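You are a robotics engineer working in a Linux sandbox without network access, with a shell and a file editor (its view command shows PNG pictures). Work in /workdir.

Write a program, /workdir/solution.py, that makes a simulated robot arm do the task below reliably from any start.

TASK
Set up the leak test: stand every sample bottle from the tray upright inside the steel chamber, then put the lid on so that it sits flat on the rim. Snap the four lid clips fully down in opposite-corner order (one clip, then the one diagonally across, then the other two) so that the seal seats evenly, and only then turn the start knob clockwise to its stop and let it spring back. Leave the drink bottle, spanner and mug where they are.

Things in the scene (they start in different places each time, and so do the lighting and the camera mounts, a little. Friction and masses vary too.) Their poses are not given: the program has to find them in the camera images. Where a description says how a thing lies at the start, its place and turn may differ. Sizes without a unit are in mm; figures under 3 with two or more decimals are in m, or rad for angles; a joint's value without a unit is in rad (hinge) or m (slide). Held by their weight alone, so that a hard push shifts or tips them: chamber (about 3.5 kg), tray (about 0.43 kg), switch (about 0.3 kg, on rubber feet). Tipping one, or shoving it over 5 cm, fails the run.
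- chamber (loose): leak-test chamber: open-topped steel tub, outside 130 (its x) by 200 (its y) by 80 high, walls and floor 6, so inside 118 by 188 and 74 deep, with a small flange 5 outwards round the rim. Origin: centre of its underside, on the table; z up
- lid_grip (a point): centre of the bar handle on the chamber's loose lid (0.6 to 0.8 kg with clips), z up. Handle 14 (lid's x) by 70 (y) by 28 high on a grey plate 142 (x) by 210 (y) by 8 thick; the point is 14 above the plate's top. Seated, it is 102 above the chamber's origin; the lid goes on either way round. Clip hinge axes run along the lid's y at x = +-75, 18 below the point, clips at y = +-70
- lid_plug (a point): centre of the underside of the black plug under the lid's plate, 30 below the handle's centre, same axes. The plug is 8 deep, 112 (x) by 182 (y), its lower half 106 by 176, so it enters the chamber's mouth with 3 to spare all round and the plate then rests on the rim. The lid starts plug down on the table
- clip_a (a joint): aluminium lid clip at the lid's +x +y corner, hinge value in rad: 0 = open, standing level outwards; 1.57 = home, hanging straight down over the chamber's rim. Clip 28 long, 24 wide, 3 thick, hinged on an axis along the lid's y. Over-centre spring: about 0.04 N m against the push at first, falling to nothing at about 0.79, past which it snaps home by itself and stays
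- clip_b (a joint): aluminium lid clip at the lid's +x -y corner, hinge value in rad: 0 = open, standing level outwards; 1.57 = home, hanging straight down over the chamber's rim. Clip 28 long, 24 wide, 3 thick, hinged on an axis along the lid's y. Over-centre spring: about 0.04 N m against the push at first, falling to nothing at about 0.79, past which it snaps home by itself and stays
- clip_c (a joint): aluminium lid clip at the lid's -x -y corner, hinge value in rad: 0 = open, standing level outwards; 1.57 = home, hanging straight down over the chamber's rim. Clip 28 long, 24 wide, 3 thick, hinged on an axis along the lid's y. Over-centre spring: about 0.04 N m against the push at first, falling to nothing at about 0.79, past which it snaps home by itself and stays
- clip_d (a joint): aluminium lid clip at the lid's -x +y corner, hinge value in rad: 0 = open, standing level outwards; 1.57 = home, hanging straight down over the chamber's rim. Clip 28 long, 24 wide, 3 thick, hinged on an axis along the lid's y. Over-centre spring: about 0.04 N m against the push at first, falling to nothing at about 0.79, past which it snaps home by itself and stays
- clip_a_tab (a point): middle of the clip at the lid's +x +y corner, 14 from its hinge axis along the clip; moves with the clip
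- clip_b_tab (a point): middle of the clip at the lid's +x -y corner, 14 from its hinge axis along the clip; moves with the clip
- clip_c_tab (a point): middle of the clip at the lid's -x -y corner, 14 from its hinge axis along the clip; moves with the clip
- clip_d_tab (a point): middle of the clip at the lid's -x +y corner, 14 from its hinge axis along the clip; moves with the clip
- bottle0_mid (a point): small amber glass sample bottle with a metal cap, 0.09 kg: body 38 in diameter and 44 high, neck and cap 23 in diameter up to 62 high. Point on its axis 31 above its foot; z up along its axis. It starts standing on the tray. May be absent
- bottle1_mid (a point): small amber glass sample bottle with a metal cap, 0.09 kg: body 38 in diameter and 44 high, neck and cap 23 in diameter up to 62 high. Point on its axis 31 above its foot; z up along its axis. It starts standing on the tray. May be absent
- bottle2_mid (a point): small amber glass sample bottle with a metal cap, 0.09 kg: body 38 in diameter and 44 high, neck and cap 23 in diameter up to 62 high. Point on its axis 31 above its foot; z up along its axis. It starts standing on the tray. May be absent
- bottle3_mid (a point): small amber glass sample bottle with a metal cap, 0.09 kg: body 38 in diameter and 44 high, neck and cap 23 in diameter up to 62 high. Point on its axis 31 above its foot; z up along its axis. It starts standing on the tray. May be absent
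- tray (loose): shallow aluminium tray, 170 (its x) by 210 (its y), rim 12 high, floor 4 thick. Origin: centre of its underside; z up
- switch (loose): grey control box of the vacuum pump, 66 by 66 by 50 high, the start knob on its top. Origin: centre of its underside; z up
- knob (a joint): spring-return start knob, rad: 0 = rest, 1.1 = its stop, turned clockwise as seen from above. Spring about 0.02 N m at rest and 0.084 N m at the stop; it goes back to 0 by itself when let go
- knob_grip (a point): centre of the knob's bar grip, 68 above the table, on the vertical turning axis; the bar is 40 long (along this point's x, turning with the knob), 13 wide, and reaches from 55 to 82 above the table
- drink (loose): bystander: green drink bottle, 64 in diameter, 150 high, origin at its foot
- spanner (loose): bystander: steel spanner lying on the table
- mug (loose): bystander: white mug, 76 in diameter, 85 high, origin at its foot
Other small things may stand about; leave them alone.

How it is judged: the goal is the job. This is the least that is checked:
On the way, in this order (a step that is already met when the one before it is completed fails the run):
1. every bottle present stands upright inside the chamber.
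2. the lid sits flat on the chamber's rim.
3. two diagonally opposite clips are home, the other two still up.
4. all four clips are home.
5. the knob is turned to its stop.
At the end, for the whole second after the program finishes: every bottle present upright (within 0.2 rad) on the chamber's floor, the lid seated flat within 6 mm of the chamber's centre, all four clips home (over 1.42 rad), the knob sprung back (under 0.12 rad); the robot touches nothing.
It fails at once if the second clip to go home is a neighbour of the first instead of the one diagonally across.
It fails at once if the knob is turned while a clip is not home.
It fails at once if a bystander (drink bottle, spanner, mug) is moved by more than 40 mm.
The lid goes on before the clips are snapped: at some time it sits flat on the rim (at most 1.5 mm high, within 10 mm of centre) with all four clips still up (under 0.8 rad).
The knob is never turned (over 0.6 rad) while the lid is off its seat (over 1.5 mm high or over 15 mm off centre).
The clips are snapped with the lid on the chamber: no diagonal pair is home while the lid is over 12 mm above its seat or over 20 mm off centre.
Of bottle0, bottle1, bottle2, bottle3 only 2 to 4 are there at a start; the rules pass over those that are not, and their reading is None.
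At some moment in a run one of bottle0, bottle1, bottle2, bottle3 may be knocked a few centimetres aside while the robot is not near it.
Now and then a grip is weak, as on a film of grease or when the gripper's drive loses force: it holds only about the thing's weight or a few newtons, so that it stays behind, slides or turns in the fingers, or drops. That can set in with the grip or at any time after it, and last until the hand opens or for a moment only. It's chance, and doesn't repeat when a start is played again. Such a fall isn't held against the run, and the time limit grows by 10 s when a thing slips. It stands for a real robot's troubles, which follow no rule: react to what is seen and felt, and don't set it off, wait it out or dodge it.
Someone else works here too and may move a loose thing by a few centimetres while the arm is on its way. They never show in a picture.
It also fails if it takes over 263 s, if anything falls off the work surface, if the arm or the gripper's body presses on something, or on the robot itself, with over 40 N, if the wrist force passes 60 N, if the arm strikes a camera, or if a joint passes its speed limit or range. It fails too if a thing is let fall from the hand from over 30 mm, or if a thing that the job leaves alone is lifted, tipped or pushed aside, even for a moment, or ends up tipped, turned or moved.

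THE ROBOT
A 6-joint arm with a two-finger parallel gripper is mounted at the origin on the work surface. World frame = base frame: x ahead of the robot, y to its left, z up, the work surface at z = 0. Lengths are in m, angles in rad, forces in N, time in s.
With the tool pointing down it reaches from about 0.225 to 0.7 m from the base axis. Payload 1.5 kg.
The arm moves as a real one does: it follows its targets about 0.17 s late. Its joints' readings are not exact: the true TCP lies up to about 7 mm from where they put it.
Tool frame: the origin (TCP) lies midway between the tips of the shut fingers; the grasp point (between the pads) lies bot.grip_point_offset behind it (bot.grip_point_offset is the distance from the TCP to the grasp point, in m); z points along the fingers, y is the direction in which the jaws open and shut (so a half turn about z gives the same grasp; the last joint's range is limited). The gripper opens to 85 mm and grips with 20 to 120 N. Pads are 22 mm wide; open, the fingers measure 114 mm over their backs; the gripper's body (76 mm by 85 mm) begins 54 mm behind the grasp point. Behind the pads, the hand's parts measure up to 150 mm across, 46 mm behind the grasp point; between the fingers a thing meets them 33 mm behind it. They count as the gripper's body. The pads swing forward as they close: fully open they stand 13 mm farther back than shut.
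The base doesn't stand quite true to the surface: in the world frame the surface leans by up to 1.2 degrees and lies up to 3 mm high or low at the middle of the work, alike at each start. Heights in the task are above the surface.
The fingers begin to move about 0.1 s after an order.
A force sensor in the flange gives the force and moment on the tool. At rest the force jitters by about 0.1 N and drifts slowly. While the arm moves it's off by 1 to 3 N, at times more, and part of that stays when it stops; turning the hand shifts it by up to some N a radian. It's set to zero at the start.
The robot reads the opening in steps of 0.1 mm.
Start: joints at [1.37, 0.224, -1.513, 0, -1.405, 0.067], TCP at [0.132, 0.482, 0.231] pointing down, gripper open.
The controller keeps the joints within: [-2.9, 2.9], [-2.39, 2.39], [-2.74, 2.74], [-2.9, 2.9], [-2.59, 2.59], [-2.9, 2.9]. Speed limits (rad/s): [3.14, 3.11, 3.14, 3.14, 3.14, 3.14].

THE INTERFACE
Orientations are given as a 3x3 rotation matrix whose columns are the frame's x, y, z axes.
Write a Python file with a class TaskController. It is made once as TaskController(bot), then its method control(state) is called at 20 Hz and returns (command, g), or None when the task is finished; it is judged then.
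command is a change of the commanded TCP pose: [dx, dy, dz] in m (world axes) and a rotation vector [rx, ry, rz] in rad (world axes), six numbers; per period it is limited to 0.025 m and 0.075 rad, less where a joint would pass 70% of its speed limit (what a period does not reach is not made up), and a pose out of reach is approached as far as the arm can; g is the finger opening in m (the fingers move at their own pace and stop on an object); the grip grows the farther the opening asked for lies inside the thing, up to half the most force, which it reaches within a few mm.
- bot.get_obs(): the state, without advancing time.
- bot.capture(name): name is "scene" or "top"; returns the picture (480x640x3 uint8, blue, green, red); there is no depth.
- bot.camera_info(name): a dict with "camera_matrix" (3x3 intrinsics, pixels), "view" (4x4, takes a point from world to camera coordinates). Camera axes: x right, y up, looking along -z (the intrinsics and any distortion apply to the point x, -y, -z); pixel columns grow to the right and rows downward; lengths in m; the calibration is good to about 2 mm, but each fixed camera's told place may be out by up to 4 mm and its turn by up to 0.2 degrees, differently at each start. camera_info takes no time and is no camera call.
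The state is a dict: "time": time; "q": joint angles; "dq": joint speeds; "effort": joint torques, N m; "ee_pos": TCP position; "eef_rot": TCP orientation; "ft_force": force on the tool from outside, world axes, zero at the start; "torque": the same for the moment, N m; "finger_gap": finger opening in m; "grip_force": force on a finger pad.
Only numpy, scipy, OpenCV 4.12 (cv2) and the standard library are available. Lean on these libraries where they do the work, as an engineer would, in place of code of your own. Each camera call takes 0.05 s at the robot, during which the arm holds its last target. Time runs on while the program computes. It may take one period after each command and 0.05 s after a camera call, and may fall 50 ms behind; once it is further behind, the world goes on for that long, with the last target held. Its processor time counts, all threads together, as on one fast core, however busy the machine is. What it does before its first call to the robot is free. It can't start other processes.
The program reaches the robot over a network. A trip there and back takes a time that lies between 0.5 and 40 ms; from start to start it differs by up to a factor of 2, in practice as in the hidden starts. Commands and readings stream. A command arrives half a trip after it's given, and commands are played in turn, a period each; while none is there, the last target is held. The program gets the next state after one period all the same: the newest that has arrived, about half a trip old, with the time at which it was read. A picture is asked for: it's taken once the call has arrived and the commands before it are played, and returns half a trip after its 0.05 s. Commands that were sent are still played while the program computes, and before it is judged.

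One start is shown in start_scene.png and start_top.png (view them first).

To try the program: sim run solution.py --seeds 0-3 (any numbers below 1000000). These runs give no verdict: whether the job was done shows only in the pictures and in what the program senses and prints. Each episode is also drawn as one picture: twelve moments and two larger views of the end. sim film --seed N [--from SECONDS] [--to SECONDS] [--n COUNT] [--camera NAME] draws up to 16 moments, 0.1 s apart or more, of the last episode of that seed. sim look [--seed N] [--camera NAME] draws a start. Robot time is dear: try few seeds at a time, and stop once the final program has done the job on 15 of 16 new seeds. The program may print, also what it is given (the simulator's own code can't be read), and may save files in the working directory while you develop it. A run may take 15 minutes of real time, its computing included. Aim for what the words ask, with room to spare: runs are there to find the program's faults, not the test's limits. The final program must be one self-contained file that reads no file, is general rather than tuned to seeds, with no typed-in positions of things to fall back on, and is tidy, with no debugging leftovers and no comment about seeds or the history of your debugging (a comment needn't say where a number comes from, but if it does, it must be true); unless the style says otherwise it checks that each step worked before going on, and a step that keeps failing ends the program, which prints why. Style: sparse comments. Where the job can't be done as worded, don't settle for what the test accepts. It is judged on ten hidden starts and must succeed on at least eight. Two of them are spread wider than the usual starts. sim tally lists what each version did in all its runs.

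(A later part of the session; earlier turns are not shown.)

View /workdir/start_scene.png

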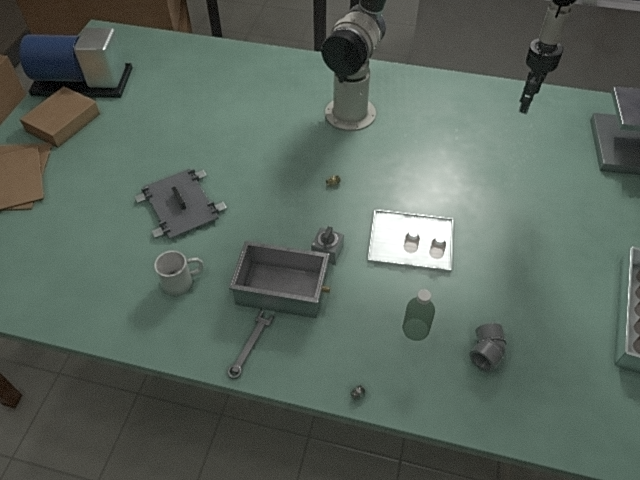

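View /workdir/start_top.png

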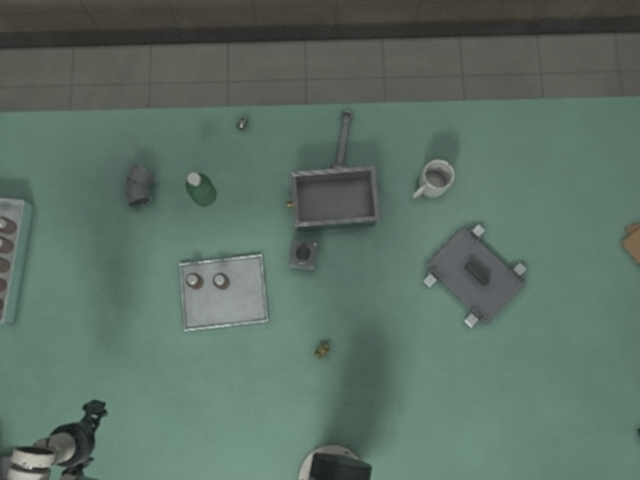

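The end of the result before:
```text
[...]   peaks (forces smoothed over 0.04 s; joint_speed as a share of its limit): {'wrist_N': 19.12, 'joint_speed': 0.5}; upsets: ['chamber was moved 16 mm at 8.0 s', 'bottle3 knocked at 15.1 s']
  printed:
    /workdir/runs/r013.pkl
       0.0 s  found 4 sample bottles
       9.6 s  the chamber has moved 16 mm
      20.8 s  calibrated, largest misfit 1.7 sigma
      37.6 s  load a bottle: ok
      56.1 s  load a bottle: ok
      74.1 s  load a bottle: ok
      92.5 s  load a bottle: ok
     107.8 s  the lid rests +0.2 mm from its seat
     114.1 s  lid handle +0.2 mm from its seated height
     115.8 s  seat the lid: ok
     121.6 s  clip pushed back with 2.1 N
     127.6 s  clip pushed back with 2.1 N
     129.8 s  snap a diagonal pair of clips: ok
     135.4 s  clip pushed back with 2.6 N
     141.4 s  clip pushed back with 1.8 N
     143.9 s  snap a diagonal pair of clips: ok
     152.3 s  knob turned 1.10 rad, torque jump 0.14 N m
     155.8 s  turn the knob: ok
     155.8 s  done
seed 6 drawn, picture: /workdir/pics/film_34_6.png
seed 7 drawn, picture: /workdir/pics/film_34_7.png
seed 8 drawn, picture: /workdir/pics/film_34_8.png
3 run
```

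```bash
cd /workdir; cat > ends.py <<'E'
import cv2,sys,numpy as np
T=[]
for f in sys.argv[1:]:
    im=cv2.imread(f)[675:];a=np.hstack([im[60:340,80:540],im[110:390,680:1120]]);cv2.putText(a,f[-12:-4],(5,18),0,.6,(0,255,255),1);T.append(a)
T+=[T[0]*0]*(len(T)%2)
cv2.imwrite('pics/ends.png',np.vstack([np.hstack(T[i:i+2]) for i in range(0,len(T),2)]))
E
python3 ends.py pics/film_31_4.png pics/film_34_{6,7,8}.png; sed -n '1,/^class Arm/p' solution.py | cut -c1-140 | head -c 29000; awk 'length>120' solution.py | wc -l
```

View /workdir/pics/ends.png

```text
"""Leak test: bottles into the chamber, lid on, clips home, start knob turned.

Things are found by matching the outlines of their 3D models in both cameras. The cameras and the
table are first tied to the arm's own readings by looking at the hand and touching three things.
"""
import itertools
from collections import namedtuple

import cv2
import numpy as np
from scipy.optimize import least_squares
from scipy.spatial import cKDTree
from scipy.spatial.transform import Rotation

cv2.setNumThreads(1)

RIM, CHAMBER_FLOOR, TRAY_FLOOR = 0.080, 0.006, 0.004
PLATE_TOP, HANDLE_TOP, HINGE = 0.016, 0.044, 0.012  # above the underside of the lid's plug
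SEAT = RIM - 0.008
BOTTLE_R, BOTTLE_H, CAP_R, SHOULDER = 0.019, 0.062, 0.0115, 0.044
CLIPS = [(1, 1), (-1, -1), (1, -1), (-1, 1)]  # diagonal pairs

SHOULDER_Z, UPPER_ARM, FOREARM, TOOL = 0.2616, 0.3573, 0.4255, 0.3083
EASY_STRETCH, MAX_STRETCH = 0.762, 0.774  # shoulder to wrist
DOWN = np.diag([1.0, -1, -1, 1])
PERIOD = 0.05


class Failed(Exception):
    """The job cannot go on."""


class Retry(Exception):
    """The present step went wrong and should start again from a fresh look."""


# ---------------------------------------------------------------- geometry

def rot(vector):
    return Rotation.from_rotvec(vector).as_matrix()


def frame(p=(0, 0, 0), turn=(0, 0, 0)):
    T = np.eye(4)
    T[:3, :3], T[:3, 3] = rot(turn), p
    return T


def apply(T, points):
    return np.asarray(points, float) @ T[:3, :3].T + T[:3, 3]


def local(T, points):
    return (np.asarray(points, float) - T[:3, 3]) @ T[:3, :3]


def yaw_of(T):
    return np.arctan2(T[1, 0], T[0, 0])


def wrap(angle, period=2 * np.pi):
    return (angle + period / 2) % period - period / 2


def apart(A, B):
    return np.linalg.norm(A[:2, 3] - B[:2, 3])


def grid(*axes):
    return np.array(list(itertools.product(*axes)), float)


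def span(half, step):
    n = int(round(half / step))
    return np.arange(-n, n + 1) * step


def box(hx, hy, z0, z1, x=0.0, y=0.0):
    return grid((x - hx, x + hx), (y - hy, y + hy), (z0, z1))


def cylinder(r, z0, z1):
    a = np.linspace(0, 2 * np.pi, 20, endpoint=False)
    return np.vstack([np.c_[r * np.cos(a), r * np.sin(a), np.full(20, z)] for z in (z0, z1)])


def link(a, b, radius, hx):
    """A finger link: a rounded bar between two (y, z) points of the tool frame."""
    t = np.linspace(0, 2 * np.pi, 8, endpoint=False)
    return np.array([(x, y + radius * np.cos(u), z + radius * np.sin(u))
                     for x in (-hx, hx) for y, z in (a, b) for u in t])


def hand_pose(T, p=(0, 0, 0), yaw=0.0, lean=0.0):
    """The tool pointing down onto point p of frame T, its fingers leaning towards its own x."""
    return T @ frame(p, (0, 0, yaw)) @ frame(turn=(0, -lean, 0)) @ DOWN


def facing(T, bias=0.0):
    """T or its half turn, whichever has its x pointing away from the robot."""
    away = np.arctan2(T[1, 3], T[0, 3]) + bias
    return T if np.cos(yaw_of(T) - away) > 0 else T @ frame(turn=(0, 0, np.pi))


def raised(T, dz):
    return frame((0, 0, dz)) @ T


def sweep(A, B, fractions):
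    """Poses from A to B, swung round the base so that the last joint stays in its range."""
    def polar(T):
        azimuth = np.arctan2(T[1, 3], T[0, 3])
        turn = Rotation.from_matrix((frame(turn=(0, 0, -azimuth)) @ T @ DOWN)[:3, :3]).as_rotvec()
        return np.r_[azimuth, np.hypot(*T[:2, 3]), T[2, 3], turn]

    a, b = polar(A), polar(B)
    return [frame(turn=(0, 0, v[0])) @ frame((v[1], 0, v[2]), v[3:]) @ DOWN
            for v in (a + u * (b - a) for u in fractions)]


def wrist_of(T):
    return T[:3, 3] - TOOL * T[:3, 2] - [0, 0, SHOULDER_Z]


def stretch(T):
    return np.linalg.norm(wrist_of(T))


def within_reach(T):
    """T, drawn in if need be: a fully stretched elbow can flip over."""
    w = wrist_of(T)
    excess = 1 - np.sqrt(MAX_STRETCH ** 2 - w[2] ** 2) / np.hypot(*w[:2])
    return frame(np.r_[-max(excess, 0) * w[:2], 0]) @ T


def least_lean(pose_for):
    """The smallest lean that brings pose_for(lean) comfortably within reach."""
    return next((a for a in np.arange(0, 0.6, 0.05) if stretch(pose_for(a)) < EASY_STRETCH), 0.6)


def arm_points(q):
    """Shoulder, elbow, forearm end, wrist centre and TCP."""
    upper = rot([0, 0, q[0]]) @ rot([0, q[1], 0])
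    fore = upper @ rot([0, -q[2], 0]) @ rot([0, 0, q[3]])
    return np.cumsum([[0, 0, SHOULDER_Z], upper @ [0, 0.0126, UPPER_ARM], fore @ [0, 0, FOREARM],
                      fore @ [0, -0.0459, 0], fore @ rot([0, -q[4], 0]) @ [0, 0, TOOL]], axis=0)


# ---------------------------------------------------------------- models

# A convex part. `cue` weighs what is expected on stepping out of its outline: brighter, any change
# of brightness, greener, more amber. `behind` lists the parts that hide or merge with its outline.
Part = namedtuple("Part", "corners cue behind", defaults=((),))
GREY, DARK, AMBER = (0, 0.5, 1, 0), (1, 0, 0, 0), (0.6, 0, 0, -1)


def clip_part(sx, sy):
    return Part(box(0.012, 0.012, HINGE - 0.0015, HINGE + 0.0015, 0.091 * sx, 0.070 * sy), (0, 1, 0.5, 0))


def lid_model(clips_up=CLIPS):
    hinges = [Part(box(0.020, 0.019, 0.008, 0.024, 0.080 * sx, 0.070 * sy), None) for sx, sy in CLIPS]
    plate = Part(box(0.071, 0.105, PLATE_TOP, PLATE_TOP), GREY, range(4))
    handle = Part(box(0.007, 0.035, PLATE_TOP, HANDLE_TOP), DARK)
    return hinges + [plate, handle] + [clip_part(*c) for c in clips_up]


def shut_hand():
    shapes = [box(0.011, 0.012, -0.045, -0.007), box(0.011, 0.006, -0.01, 0), cylinder(0.0375, -0.17, -0.11)]
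    for s in (1, -1):
        root, knuckle, joint = (0.0306 * s, -0.1077), (0.055 * s, -0.087), (0.0275 * s, -0.052)
        shapes += [link(joint, knuckle, 0.005, 0.011), link(root, knuckle, 0.005, 0.011),
                   link((0.0075 * s, -0.0465), joint, 0.005, 0.0135),
                   link((0.0075 * s, -0.0445), (0.0132 * s, -0.1017), 0.006, 0.0195)]
    parts = [Part(c, DARK) for c in shapes]
    parts += [Part(box(0.011, 0.03, -0.11, -0.06), None), Part(cylinder(0.036, -0.30, -0.16), None)]
    return [p._replace(behind=[j for j in range(len(parts)) if j != i]) for i, p in enumerate(parts)]


# Steel side faces mirror the table, so the outlines are those of the top faces.
CHAMBER = [Part(box(0.070, 0.105, RIM - 0.002, RIM), GREY), Part(box(0.059, 0.094, RIM, RIM), DARK)]
TRAY = [Part(box(0.085, 0.105, 0.009, 0.012), GREY)]
KNOB = [Part(cylinder(0.017, 0.054, 0.058), DARK, (1,)),
        Part(box(0.020, 0.0065, 0.055, 0.082), (0.7, 0.3, 0, 0), (0,))]
SWITCH = KNOB + [Part(box(0.033, 0.033, 0.050, 0.050), GREY, (1,)),
                 Part(cylinder(0.026, 0.051, 0.051), (-0.5, 0, 0, 0), (1,))]
BOTTLE = [Part(cylinder(BOTTLE_R, 0, SHOULDER - 0.002), AMBER, (1,)),
          Part(cylinder(CAP_R, 0.050, BOTTLE_H), (-0.6, 0.4, 0, 0.6))]
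ON_ITS_SIDE = frame((-0.024, 0, BOTTLE_R), (0, np.pi / 2, 0))  # cap towards +x
LYING = [BOTTLE[0]._replace(corners=apply(ON_ITS_SIDE, BOTTLE[0].corners)),
         BOTTLE[1]._replace(corners=apply(ON_ITS_SIDE, BOTTLE[1].corners))]
DRINK = [Part(cylinder(0.032, 0, 0.115), (0.5, 0, -1, 0), (1,)), Part(cylinder(0.016, 0.138, 0.150), (-1, 0, 1, 0))]
HAND = shut_hand()


# ---------------------------------------------------------------- vision

class Camera:
    def __init__(self, info):
        self.K = np.array(info["camera_matrix"], float)
        self.told = np.diag([1.0, -1, -1, 1]) @ np.array(info["view"], float)
        self.correct(np.zeros(6))

    def correct(self, error):
        self.view = frame(error[:3], error[3:]) @ self.told
        self.matrix = self.K @ self.view[:3]
        self.centre = local(self.view, [0, 0, 0])

    def project(self, points):
        u = np.asarray(points) @ self.matrix[:, :3].T + self.matrix[:, 3]
        return u[..., :2] / u[..., 2:]

    def on_level(self, pixels, z):
        rays = np.c_[pixels, np.ones(len(pixels))] @ np.linalg.inv(self.matrix[:, :3]).T
        return self.centre + rays * ((z - self.centre[2]) / rays[:, 2:])


def sample(image, pixels):
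    pixels = np.asarray(pixels, np.float32)
    return cv2.remap(image, pixels if pixels.ndim == 3 else pixels[None], None, cv2.INTER_LINEAR)


def inside(hull, pixels, margin):
    side = np.roll(hull, -1, 0) - hull
    out = np.c_[side[:, 1], -side[:, 0]] / (np.linalg.norm(side, axis=1)[:, None] + 1e-9)
    return (pixels @ out.T - (hull * out).sum(1)).max(1) < margin


class Picture:
    """One camera's picture as brightness, greenness and amberness, with the arm masked out."""

    def __init__(self, camera, image, q=None):
        self.camera = camera
        b, g, r = cv2.split(cv2.GaussianBlur(image.astype(np.float32), (0, 0), 0.6))
        light = (b + g + r) / 3
        self.green = (g - r) / (light + 10)
        self.amber = (r - b) / (light + 10) + 0.6 * self.green  # alike for the table and grey metal
        self.light = light / np.median(light[::8, ::8])
        self.layers = cv2.merge([self.light / 0.12, self.green / 0.04, self.amber / 0.04])
        self.slopes = {}
        self.hidden = np.zeros(light.shape, np.uint8)
        if q is not None:
            self.hide_arm(q)

    def hide(self, points):
        hull = cv2.convexHull(np.round(self.camera.project(points)).astype(np.int32))
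        cv2.fillConvexPoly(self.hidden, hull, 1)

    def hide_arm(self, q):
        shoulder, elbow, fore, wrist, tcp = arm_points(q)
        ball = grid(*[(-1, 0, 1)] * 3)
        ball /= np.maximum(np.linalg.norm(ball, axis=1), 1)[:, None]
        palm, knuckle, pad = (tcp + (wrist - tcp) * u for u in (0.35, 0.27, 0.05))
        for a, b, r in ((shoulder * 0, shoulder, 0.09), (shoulder, elbow, 0.09), (elbow, fore, 0.06),
                        (wrist, 2.2 * fore - 1.2 * wrist, 0.055), (wrist, palm, 0.05),
                        (knuckle, knuckle, 0.065), (knuckle, pad, 0.025)):
            self.hide(np.vstack([a + r * ball, b + r * ball]))

    def slope(self, blur):
        if blur not in self.slopes:
            smooth = cv2.GaussianBlur(self.layers, (0, 0), blur) if blur else self.layers
            self.slopes[blur] = [cv2.Sobel(smooth, -1, dx, 1 - dx, scale=(1 + blur / 2) / 8) for dx in (1, 0)]
        return self.slopes[blur]

    def outline(self, model, T, spacing):
        """Points of the model's outline (in its own frame), their image normals and cues."""
        hulls = []
        for part in model:
            pixels = self.camera.project(apply(T, part.corners))
            order = cv2.convexHull(pixels.astype(np.float32), returnPoints=False)[:, 0]
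            hulls.append((pixels[order], part.corners[order]))
        found = []
        for part, (pixels, corners) in zip(model, hulls):
            if part.cue is None:
                continue
            side = np.roll(pixels, -1, 0) - pixels
            length = np.linalg.norm(side, axis=1)
            end = np.cumsum(length)
            at = np.arange(spacing / 2, end[-1], spacing)
            i = np.searchsorted(end, at)
            back = ((end[i] - at) / length[i])[:, None]
            j = (i + 1) % len(pixels)
            where = pixels[j] - back * side[i]
            keep = np.ones(len(at), bool)
            for other in part.behind:
                keep &= ~inside(hulls[other][0], where, 0.5)
            found.append(np.c_[corners[j] + back * (corners[i] - corners[j]),
                               side[i, 1] / length[i], -side[i, 0] / length[i],
                               np.tile(part.cue, (len(at), 1))][keep])
        return np.vstack(found).astype(np.float32)

    def match(self, model, poses, blur, around):
        """For each pose near `around`: the summed edge evidence, and the weight of what is in view."""
        edge = self.outline(model, around, 1.5 + 1.5 * blur)
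        P = (self.camera.matrix @ poses).astype(np.float32)
        u = edge[:, :3] @ P[:, :, :3].transpose(0, 2, 1) + P[:, None, :, 3]
        pixels = u[..., :2] / u[..., 2:]
        gx, gy = (sample(g, pixels) for g in self.slope(blur))
        d = gx * edge[:, 3:4] + gy * edge[:, 4:5]
        d /= np.sqrt(1 + d * d)
        evidence = (d * edge[:, [5, 7, 8]]).sum(2) + np.abs(d[..., 0]) * edge[:, 6]
        seen = 1.0 - sample(self.hidden, pixels)
        return (evidence * seen).sum(1), seen @ np.abs(edge[:, 5:]).sum(1), np.abs(edge[:, 5:]).sum()


def scores(pictures, model, poses, blur=0, around=None):
    """How well each pose fits the pictures, from about 0 (not at all) to 1."""
    around = poses[0] if around is None else around
    evidence, seen, whole = (sum(x) for x in zip(*(p.match(model, poses, blur, around) for p in pictures)))
    return evidence / np.maximum(seen, 0.3 * whole)


def in_view(pictures, model, T):
    _, seen, whole = (sum(x) for x in zip(*(p.match(model, T[None], 0, T) for p in pictures)))
    return seen[0] / whole


def nudged(T, moves):
    """T moved by each row of (x, y, z, rx, ry, rz), given in its own frame."""
    D = np.tile(np.eye(4), (len(moves), 1, 1))
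    D[:, :3, :3], D[:, :3, 3] = rot(moves[:, 3:]), moves[:, :3]
    return T @ D


FLAT, SLIDE, FREE = (0, 1, 5), (0, 1), (0, 1, 2, 3, 4, 5)


def fit(pictures, model, T, axes=FLAT, reach=0.006, twist=0.0):
    """The best pose within `reach` and `twist` of T, and its score."""
    size = max(np.linalg.norm(part.corners[:, :2], axis=1).max() for part in model)
    if reach > 0.006:
        best = -np.inf
        shifts = grid(span(reach, 0.004), span(reach, 0.004), *[[0]] * 4)
        for turn in span(twist, min(0.008 / size, 0.2)):
            start = T @ frame(turn=(0, 0, turn))
            poses = nudged(start, shifts)
            s = scores(pictures, model, poses, 1.2, start)
            if s.max() > best:
                best, pose = s.max(), poses[s.argmax()]
        T = pose
    moves = np.zeros((3 ** len(axes), 6))
    moves[:, axes] = grid(*[(0, -1, 1)] * len(axes))
    moves = moves[np.abs(moves).sum(1) <= 3] * ([1] * 3 + [1 / size] * 3)
    for step, blur in ((0.002, 1.2), (0.001, 0), (0.0003, 0)):
        around = T
        for _ in range(8):
            poses = nudged(T, moves * step)
            s = scores(pictures, model, poses, blur, around)
            T = poses[s.argmax()]
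            if s.argmax() == 0:
                break
    return T, s.max()


class Thing:
    def __init__(self, name, model, T, score):
        self.name, self.model, self.T, self.score = name, model, T, score

    def locate(self, pictures):
        """Its pose and score in these pictures, or None if it is not recognised."""
        T, score = fit(pictures, self.model, self.T, reach=0.06)
        if apart(T, self.T) > 0.004 or score < 0.85 * self.score:
            T, score = max((T, score), fit(pictures, self.model, self.T, reach=0.08, twist=0.4),
                           key=lambda f: f[1])
        return (T, score) if score > 0.62 * self.score else None

    def track(self, pictures):
        found = self.locate(pictures)
        if found:
            self.T = found[0]
        return bool(found)

    def hull(self):
        corners = np.vstack([part.corners for part in self.model])
        return apply(self.T, np.vstack([corners, corners * [1, 1, 0]]))

    def tops(self):
        """Points along its upper edges, for collision checks."""
        points = []
        for part in self.model:
            z = part.corners[:, 2].max()
            ring = cv2.convexHull(part.corners[:, :2].astype(np.float32))[:, 0]
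            for a, b in zip(ring, np.roll(ring, -1, 0)):
                n = int(np.linalg.norm(b - a) / 0.008) + 1
                points.append(np.c_[np.linspace(a, b, n, endpoint=False), np.full(n, z)])
        return apply(self.T, np.vstack(points))


class Bottle(Thing):
    """Placed by the top camera; the scene camera, which sees under the hand, tells if it has stayed."""

    def __init__(self, model, T, scene):
        super().__init__("bottle", model, T, 0.0)
        self.pixel, self.score = self.sighting(scene)

    def sighting(self, scene):
        T, score = fit([scene], self.model, self.T, SLIDE)
        return scene.camera.project(T[:3, 3]), score

    def disturbed(self, scene):
        if self.score < 0.25 or in_view([scene], self.model, self.T) < 0.7:
            return False
        pixel, score = self.sighting(scene)
        return score < 0.6 * self.score or np.linalg.norm(pixel - self.pixel) > 2.5


class World:
    """Cameras, table and things, in the frame of the arm's readings."""

    def __init__(self, bot):
        self.cameras = [Camera(bot.camera_info(name)) for name in ("top", "scene")]
        self.plane = np.zeros(3)
        self.pairs, self.hands, self.touches = [], [], []
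        self.things, self.bottles, self.count = [], [], 0
        self.clutter = self.brass = np.zeros((0, 3))

    def level(self, xy):
        return self.plane @ [1, xy[0] - 0.45, xy[1]]

    def pose(self, xy, yaw=0.0, height=0.0):
        table = frame([xy[0], xy[1], self.level(xy)], [self.plane[2], -self.plane[1], 0])
        return table @ frame([0, 0, height], [0, 0, yaw])

    def height(self, p):
        return p[2] - self.level(p)

    def calibrate(self):
        """Adjust cameras and table to the things seen by both cameras, the hand and the touches."""
        prior = np.array([0.003] * 12 + [0.005, 0.015, 0.015])
        standing = [(t, self.height(t.T[:3, 3])) for t in self.things + self.bottles]

        def residuals(x):
            e = x[:15] * prior
            self.cameras[0].correct(e[:6])
            self.cameras[1].correct(e[6:12])
            self.plane = e[12:]
            r = [x[:15]]
            for (pixels, h), xy in zip(self.pairs, x[15:].reshape(-1, 2)):
                r += [(c.project([*xy, self.level(xy) + h]) - u) / 0.3 for c, u in zip(self.cameras, pixels)]
            r += [(self.cameras[1].project(p) - u) / 0.3 for p, u in self.hands]
            r += [[(self.height(p) - h) / 0.0003] for p, h in self.touches]
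            return np.concatenate(r)

        top = self.cameras[0]
        before = [top.project(t.T[:3, 3]) for t, _ in standing]
        start = [top.on_level(pixels[:1], h)[0, :2] for pixels, h in self.pairs]
        misfit = residuals(least_squares(residuals, np.r_[np.zeros(15), np.ravel(start)], x_scale="jac").x)
        for (t, h), pixel in zip(standing, before):
            t.T = self.pose(top.on_level([pixel], self.level(t.T[:2, 3]) + h)[0], yaw_of(t.T), h)
        return misfit

    def unexplained(self, top, things):
        """Mask of the top picture's pixels that are neither table nor one of `things`."""
        table = np.median(top.green[top.green > 0.12])
        free = 1 - top.hidden
        for thing in things:
            hull = cv2.convexHull(np.round(top.camera.project(thing.hull())).astype(np.int32))
            cv2.fillConvexPoly(free, hull, 0)
            cv2.polylines(free, [hull], True, 0, 3)
        return (top.green < 0.55 * table) * free

    def discover(self, pictures, name, model, half_width, height):
        """Find a thing among the grey patches of about its width."""
        top, scene = pictures
        grey = self.unexplained(top, self.things)
        metre = top.camera.K[0, 0] / (top.camera.centre[2] - height)
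        depth = cv2.GaussianBlur(cv2.distanceTransform(grey, cv2.DIST_L2, 5), (0, 0), 1) / metre
        centres = cv2.connectedComponentsWithStats((depth > 0.7 * half_width).astype(np.uint8))[3][1:]
        found = []
        for p in top.camera.on_level(centres, height):
            if 0.15 < np.hypot(*p[:2]) < 0.85 and p[0] > 0.05:
                T, first = fit([top], model, self.pose(p), reach=0.02, twist=np.pi / 2)
                S, second = fit([scene], model, T, reach=0.02)
                found.append(((first + second) / 2, T, S))
        score, T, S = max(found, key=lambda f: f[0], default=(0, None, None))
        if score < 0.36:
            raise Failed(f"cannot find the {name}")
        self.pairs.append(([c.project(apply(X, [0, 0, height])) for c, X in zip(self.cameras, (T, S))], height))
        self.things.append(Thing(name, model, T, score))
        return self.things[-1]

    def first_look(self, pictures):
        self.chamber = self.discover(pictures, "chamber", CHAMBER, 0.070, RIM)
        self.lid = self.discover(pictures, "lid", lid_model(), 0.071, PLATE_TOP)
        self.tray = self.discover(pictures, "tray", TRAY, 0.085, 0.012)
        self.switch = self.discover(pictures, "switch", SWITCH, 0.033, 0.050)
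        self.calibrate()
        # The bar alone tells the switch from its quarter turn.
        turns = [fit(pictures, SWITCH, self.switch.T @ frame(turn=(0, 0, a))) for a in (0, np.pi / 2)]
        self.switch.T = max(turns, key=lambda f: f[1])[0]
        self.find_bottles(pictures)
        self.find_clutter(pictures[0])
        if not self.bottles:
            raise Failed("cannot find any sample bottle")

    def over(self, thing, p, hx, hy):
        return bool((np.abs(local(thing.T, p)[:2]) < [hx, hy]).all())

    def in_chamber(self, p):
        return self.over(self.chamber, p, 0.059, 0.094)

    def support(self, p):
        """Height of whatever a bottle at p stands on."""
        if self.in_chamber(p):
            return CHAMBER_FLOOR
        if self.over(self.lid, p, 0.071, 0.105):
            return PLATE_TOP
        return TRAY_FLOOR if self.over(self.tray, p, 0.085, 0.105) else 0.0

    def find_bottles(self, pictures, in_hand=0):
        top, wanted = pictures[0], self.count - in_hand
        tint = cv2.GaussianBlur(top.amber, (0, 0), 3) - np.median(top.amber[top.green > 0.12])
        rows, columns = np.nonzero((tint[::2, ::2] > 0.025) & (top.hidden[::2, ::2] == 0))
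        spots = top.camera.on_level(2.0 * np.c_[columns, rows], 0.025)
        spots = spots[(np.hypot(*spots[:, :2].T) < 0.82) & (spots[:, 0] > 0.05) & (np.abs(spots[:, 1]) < 0.62)]
        if not self.count:
            self.brass = spots[~(np.abs(local(self.tray.T, spots)[:, :2]) < [0.1, 0.12]).all(1)]
        if len(self.brass):
            spots = spots[cKDTree(self.brass).query(spots)[0] > 0.008]
        self.bottles = self.pick_out(pictures, spots, BOTTLE, [0.0], [], wanted)
        if len(self.bottles) < wanted:
            turns = np.arange(0, 2 * np.pi, np.pi / 10)
            self.bottles = self.pick_out(pictures, spots, LYING, turns, self.bottles, wanted)
        self.count = max(self.count, len(self.bottles) + in_hand)

    def pick_out(self, pictures, spots, model, turns, found, wanted):
        """Add the bottles of this model that the top picture shows at `spots`, best first."""
        top, candidates = pictures[:1], []
        cells = np.floor(spots[:, :2] / 0.08)
        for cell, turn in itertools.product(np.unique(cells, axis=0), turns):
            here = spots[(cells == cell).all(1)]
            poses = np.tile(self.pose(here[0], turn, TRAY_FLOOR), (len(here), 1, 1))
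            poses[:, :2, 3] = here[:, :2]
            s = scores(top, model, poses, 1.2)
            candidates += [(s[i], here[i], turn) for i in np.nonzero(s > 0.2)[0]]
        found, tried = list(found), []
        for _, p, turn in sorted(candidates, key=lambda c: -c[0]):
            T = self.pose(p, turn, self.support(p))
            if any(apart(T, b.T) < 0.03 for b in found) or any(apart(T, U) < 0.012 for U in tried):
                continue
            tried.append(T)
            T, score = fit(top, model, T, SLIDE if model is BOTTLE else FLAT)
            if model is BOTTLE and 0.3 < score < 0.45 and fit(top, LYING, T, reach=0.02, twist=np.pi)[1] > score:
                continue
            on_tray = model is BOTTLE and self.support(p) == TRAY_FLOOR
            if score > 0.3 and len(found) < (4 if on_tray else wanted):
                found.append(Bottle(model, T, pictures[1]))
        return found

    def find_clutter(self, top):
        """Everything else on the table, as the tops of columns."""
        grey = self.unexplained(top, self.things + self.bottles)
        disc = lambda n: cv2.getStructuringElement(cv2.MORPH_ELLIPSE, (n, n))
        labels = cv2.connectedComponents(grey)[1]
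        grey[np.isin(labels, labels[0])] = 0  # the floor beyond the table
        xy = grid(np.arange(0.1, 0.92, 0.008), span(0.7, 0.008))
        level = self.level([0.45, 0]) + (xy - [0.45, 0]) @ self.plane[1:]
        at = lambda mask, z: sample(mask, top.camera.project(np.c_[xy, level + z]))[0] > 0
        height = np.maximum(0.03 * at(cv2.morphologyEx(grey, cv2.MORPH_OPEN, disc(3)), 0.01),
                            0.09 * at(cv2.morphologyEx(grey, cv2.MORPH_OPEN, disc(15)), 0.07))
        green = sample(cv2.GaussianBlur(top.green, (0, 0), 5), top.camera.project(np.c_[xy, level + 0.05]))[0]
        drink = Thing("drink", DRINK, *fit([top], DRINK, self.pose(xy[green.argmax()]), SLIDE, reach=0.032))
        self.clutter = np.vstack([np.c_[xy, level + height][height > 0], drink.tops()])

    def find_fallen_lid(self, pictures):
        """The lid near its last known place, at any height and tilt."""
        top, lid, found = pictures[0], self.lid, []
        start = self.pose(lid.T[:2, 3], yaw_of(lid.T), 0.04)
        for tilt in [(0, 0), (0.2, 0), (-0.2, 0), (0.45, 0), (-0.45, 0), (0, 0.3), (0, -0.3), (0, 0.6), (0, -0.6)]:
            T = fit([top], lid.model, start @ frame(turn=(*tilt, 0)), reach=0.08, twist=0.25)[0]
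            ray = top.camera.centre - T[:3, 3]
            poses = np.array([frame(ray / ray[2] * dz) @ T for dz in span(0.08, 0.004)])
            T = poses[scores(pictures, lid.model, poses, 1.2, T).argmax()]
            for _ in range(2):
                T, score = fit(pictures, lid.model, T, FREE)
            found.append((score, T))
        score, T = max(found, key=lambda f: f[0])
        if score < 0.55 * lid.score:
            return False
        h = self.height(T[:3, 3])
        lid.T = T
        for rest in (0.0, SEAT):
            if abs(h - rest) < 0.003 and T[2, 2] > np.cos(0.03):
                lid.T = fit(pictures, lid.model, self.pose(T[:2, 3], yaw_of(T), rest))[0]
        return True

    def obstacles(self, *but):
        return np.vstack([self.clutter] + [t.tops() for t in self.things + self.bottles if t not in but])


def clearance(points, T, gap, load=None):
    """Room between the points and the hand at T, with a load of (depth, half x, half y) under it."""
    slabs = [(0, 0.011, gap / 2 + 0.0145), (-0.040, 0.02, gap / 2 + 0.033), (-0.063, 0.02, gap / 6 + 0.061),
             (-0.073, 0.043, 0.043)] + ([load] if load else [])
    p = local(T, points)
    p = np.c_[p[:, 2], np.abs(p[:, :2])]
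    return min(np.linalg.norm(np.maximum(p - slab, 0), axis=1).min() for slab in slabs)


# ---------------------------------------------------------------- motion

class Arm:
0
```

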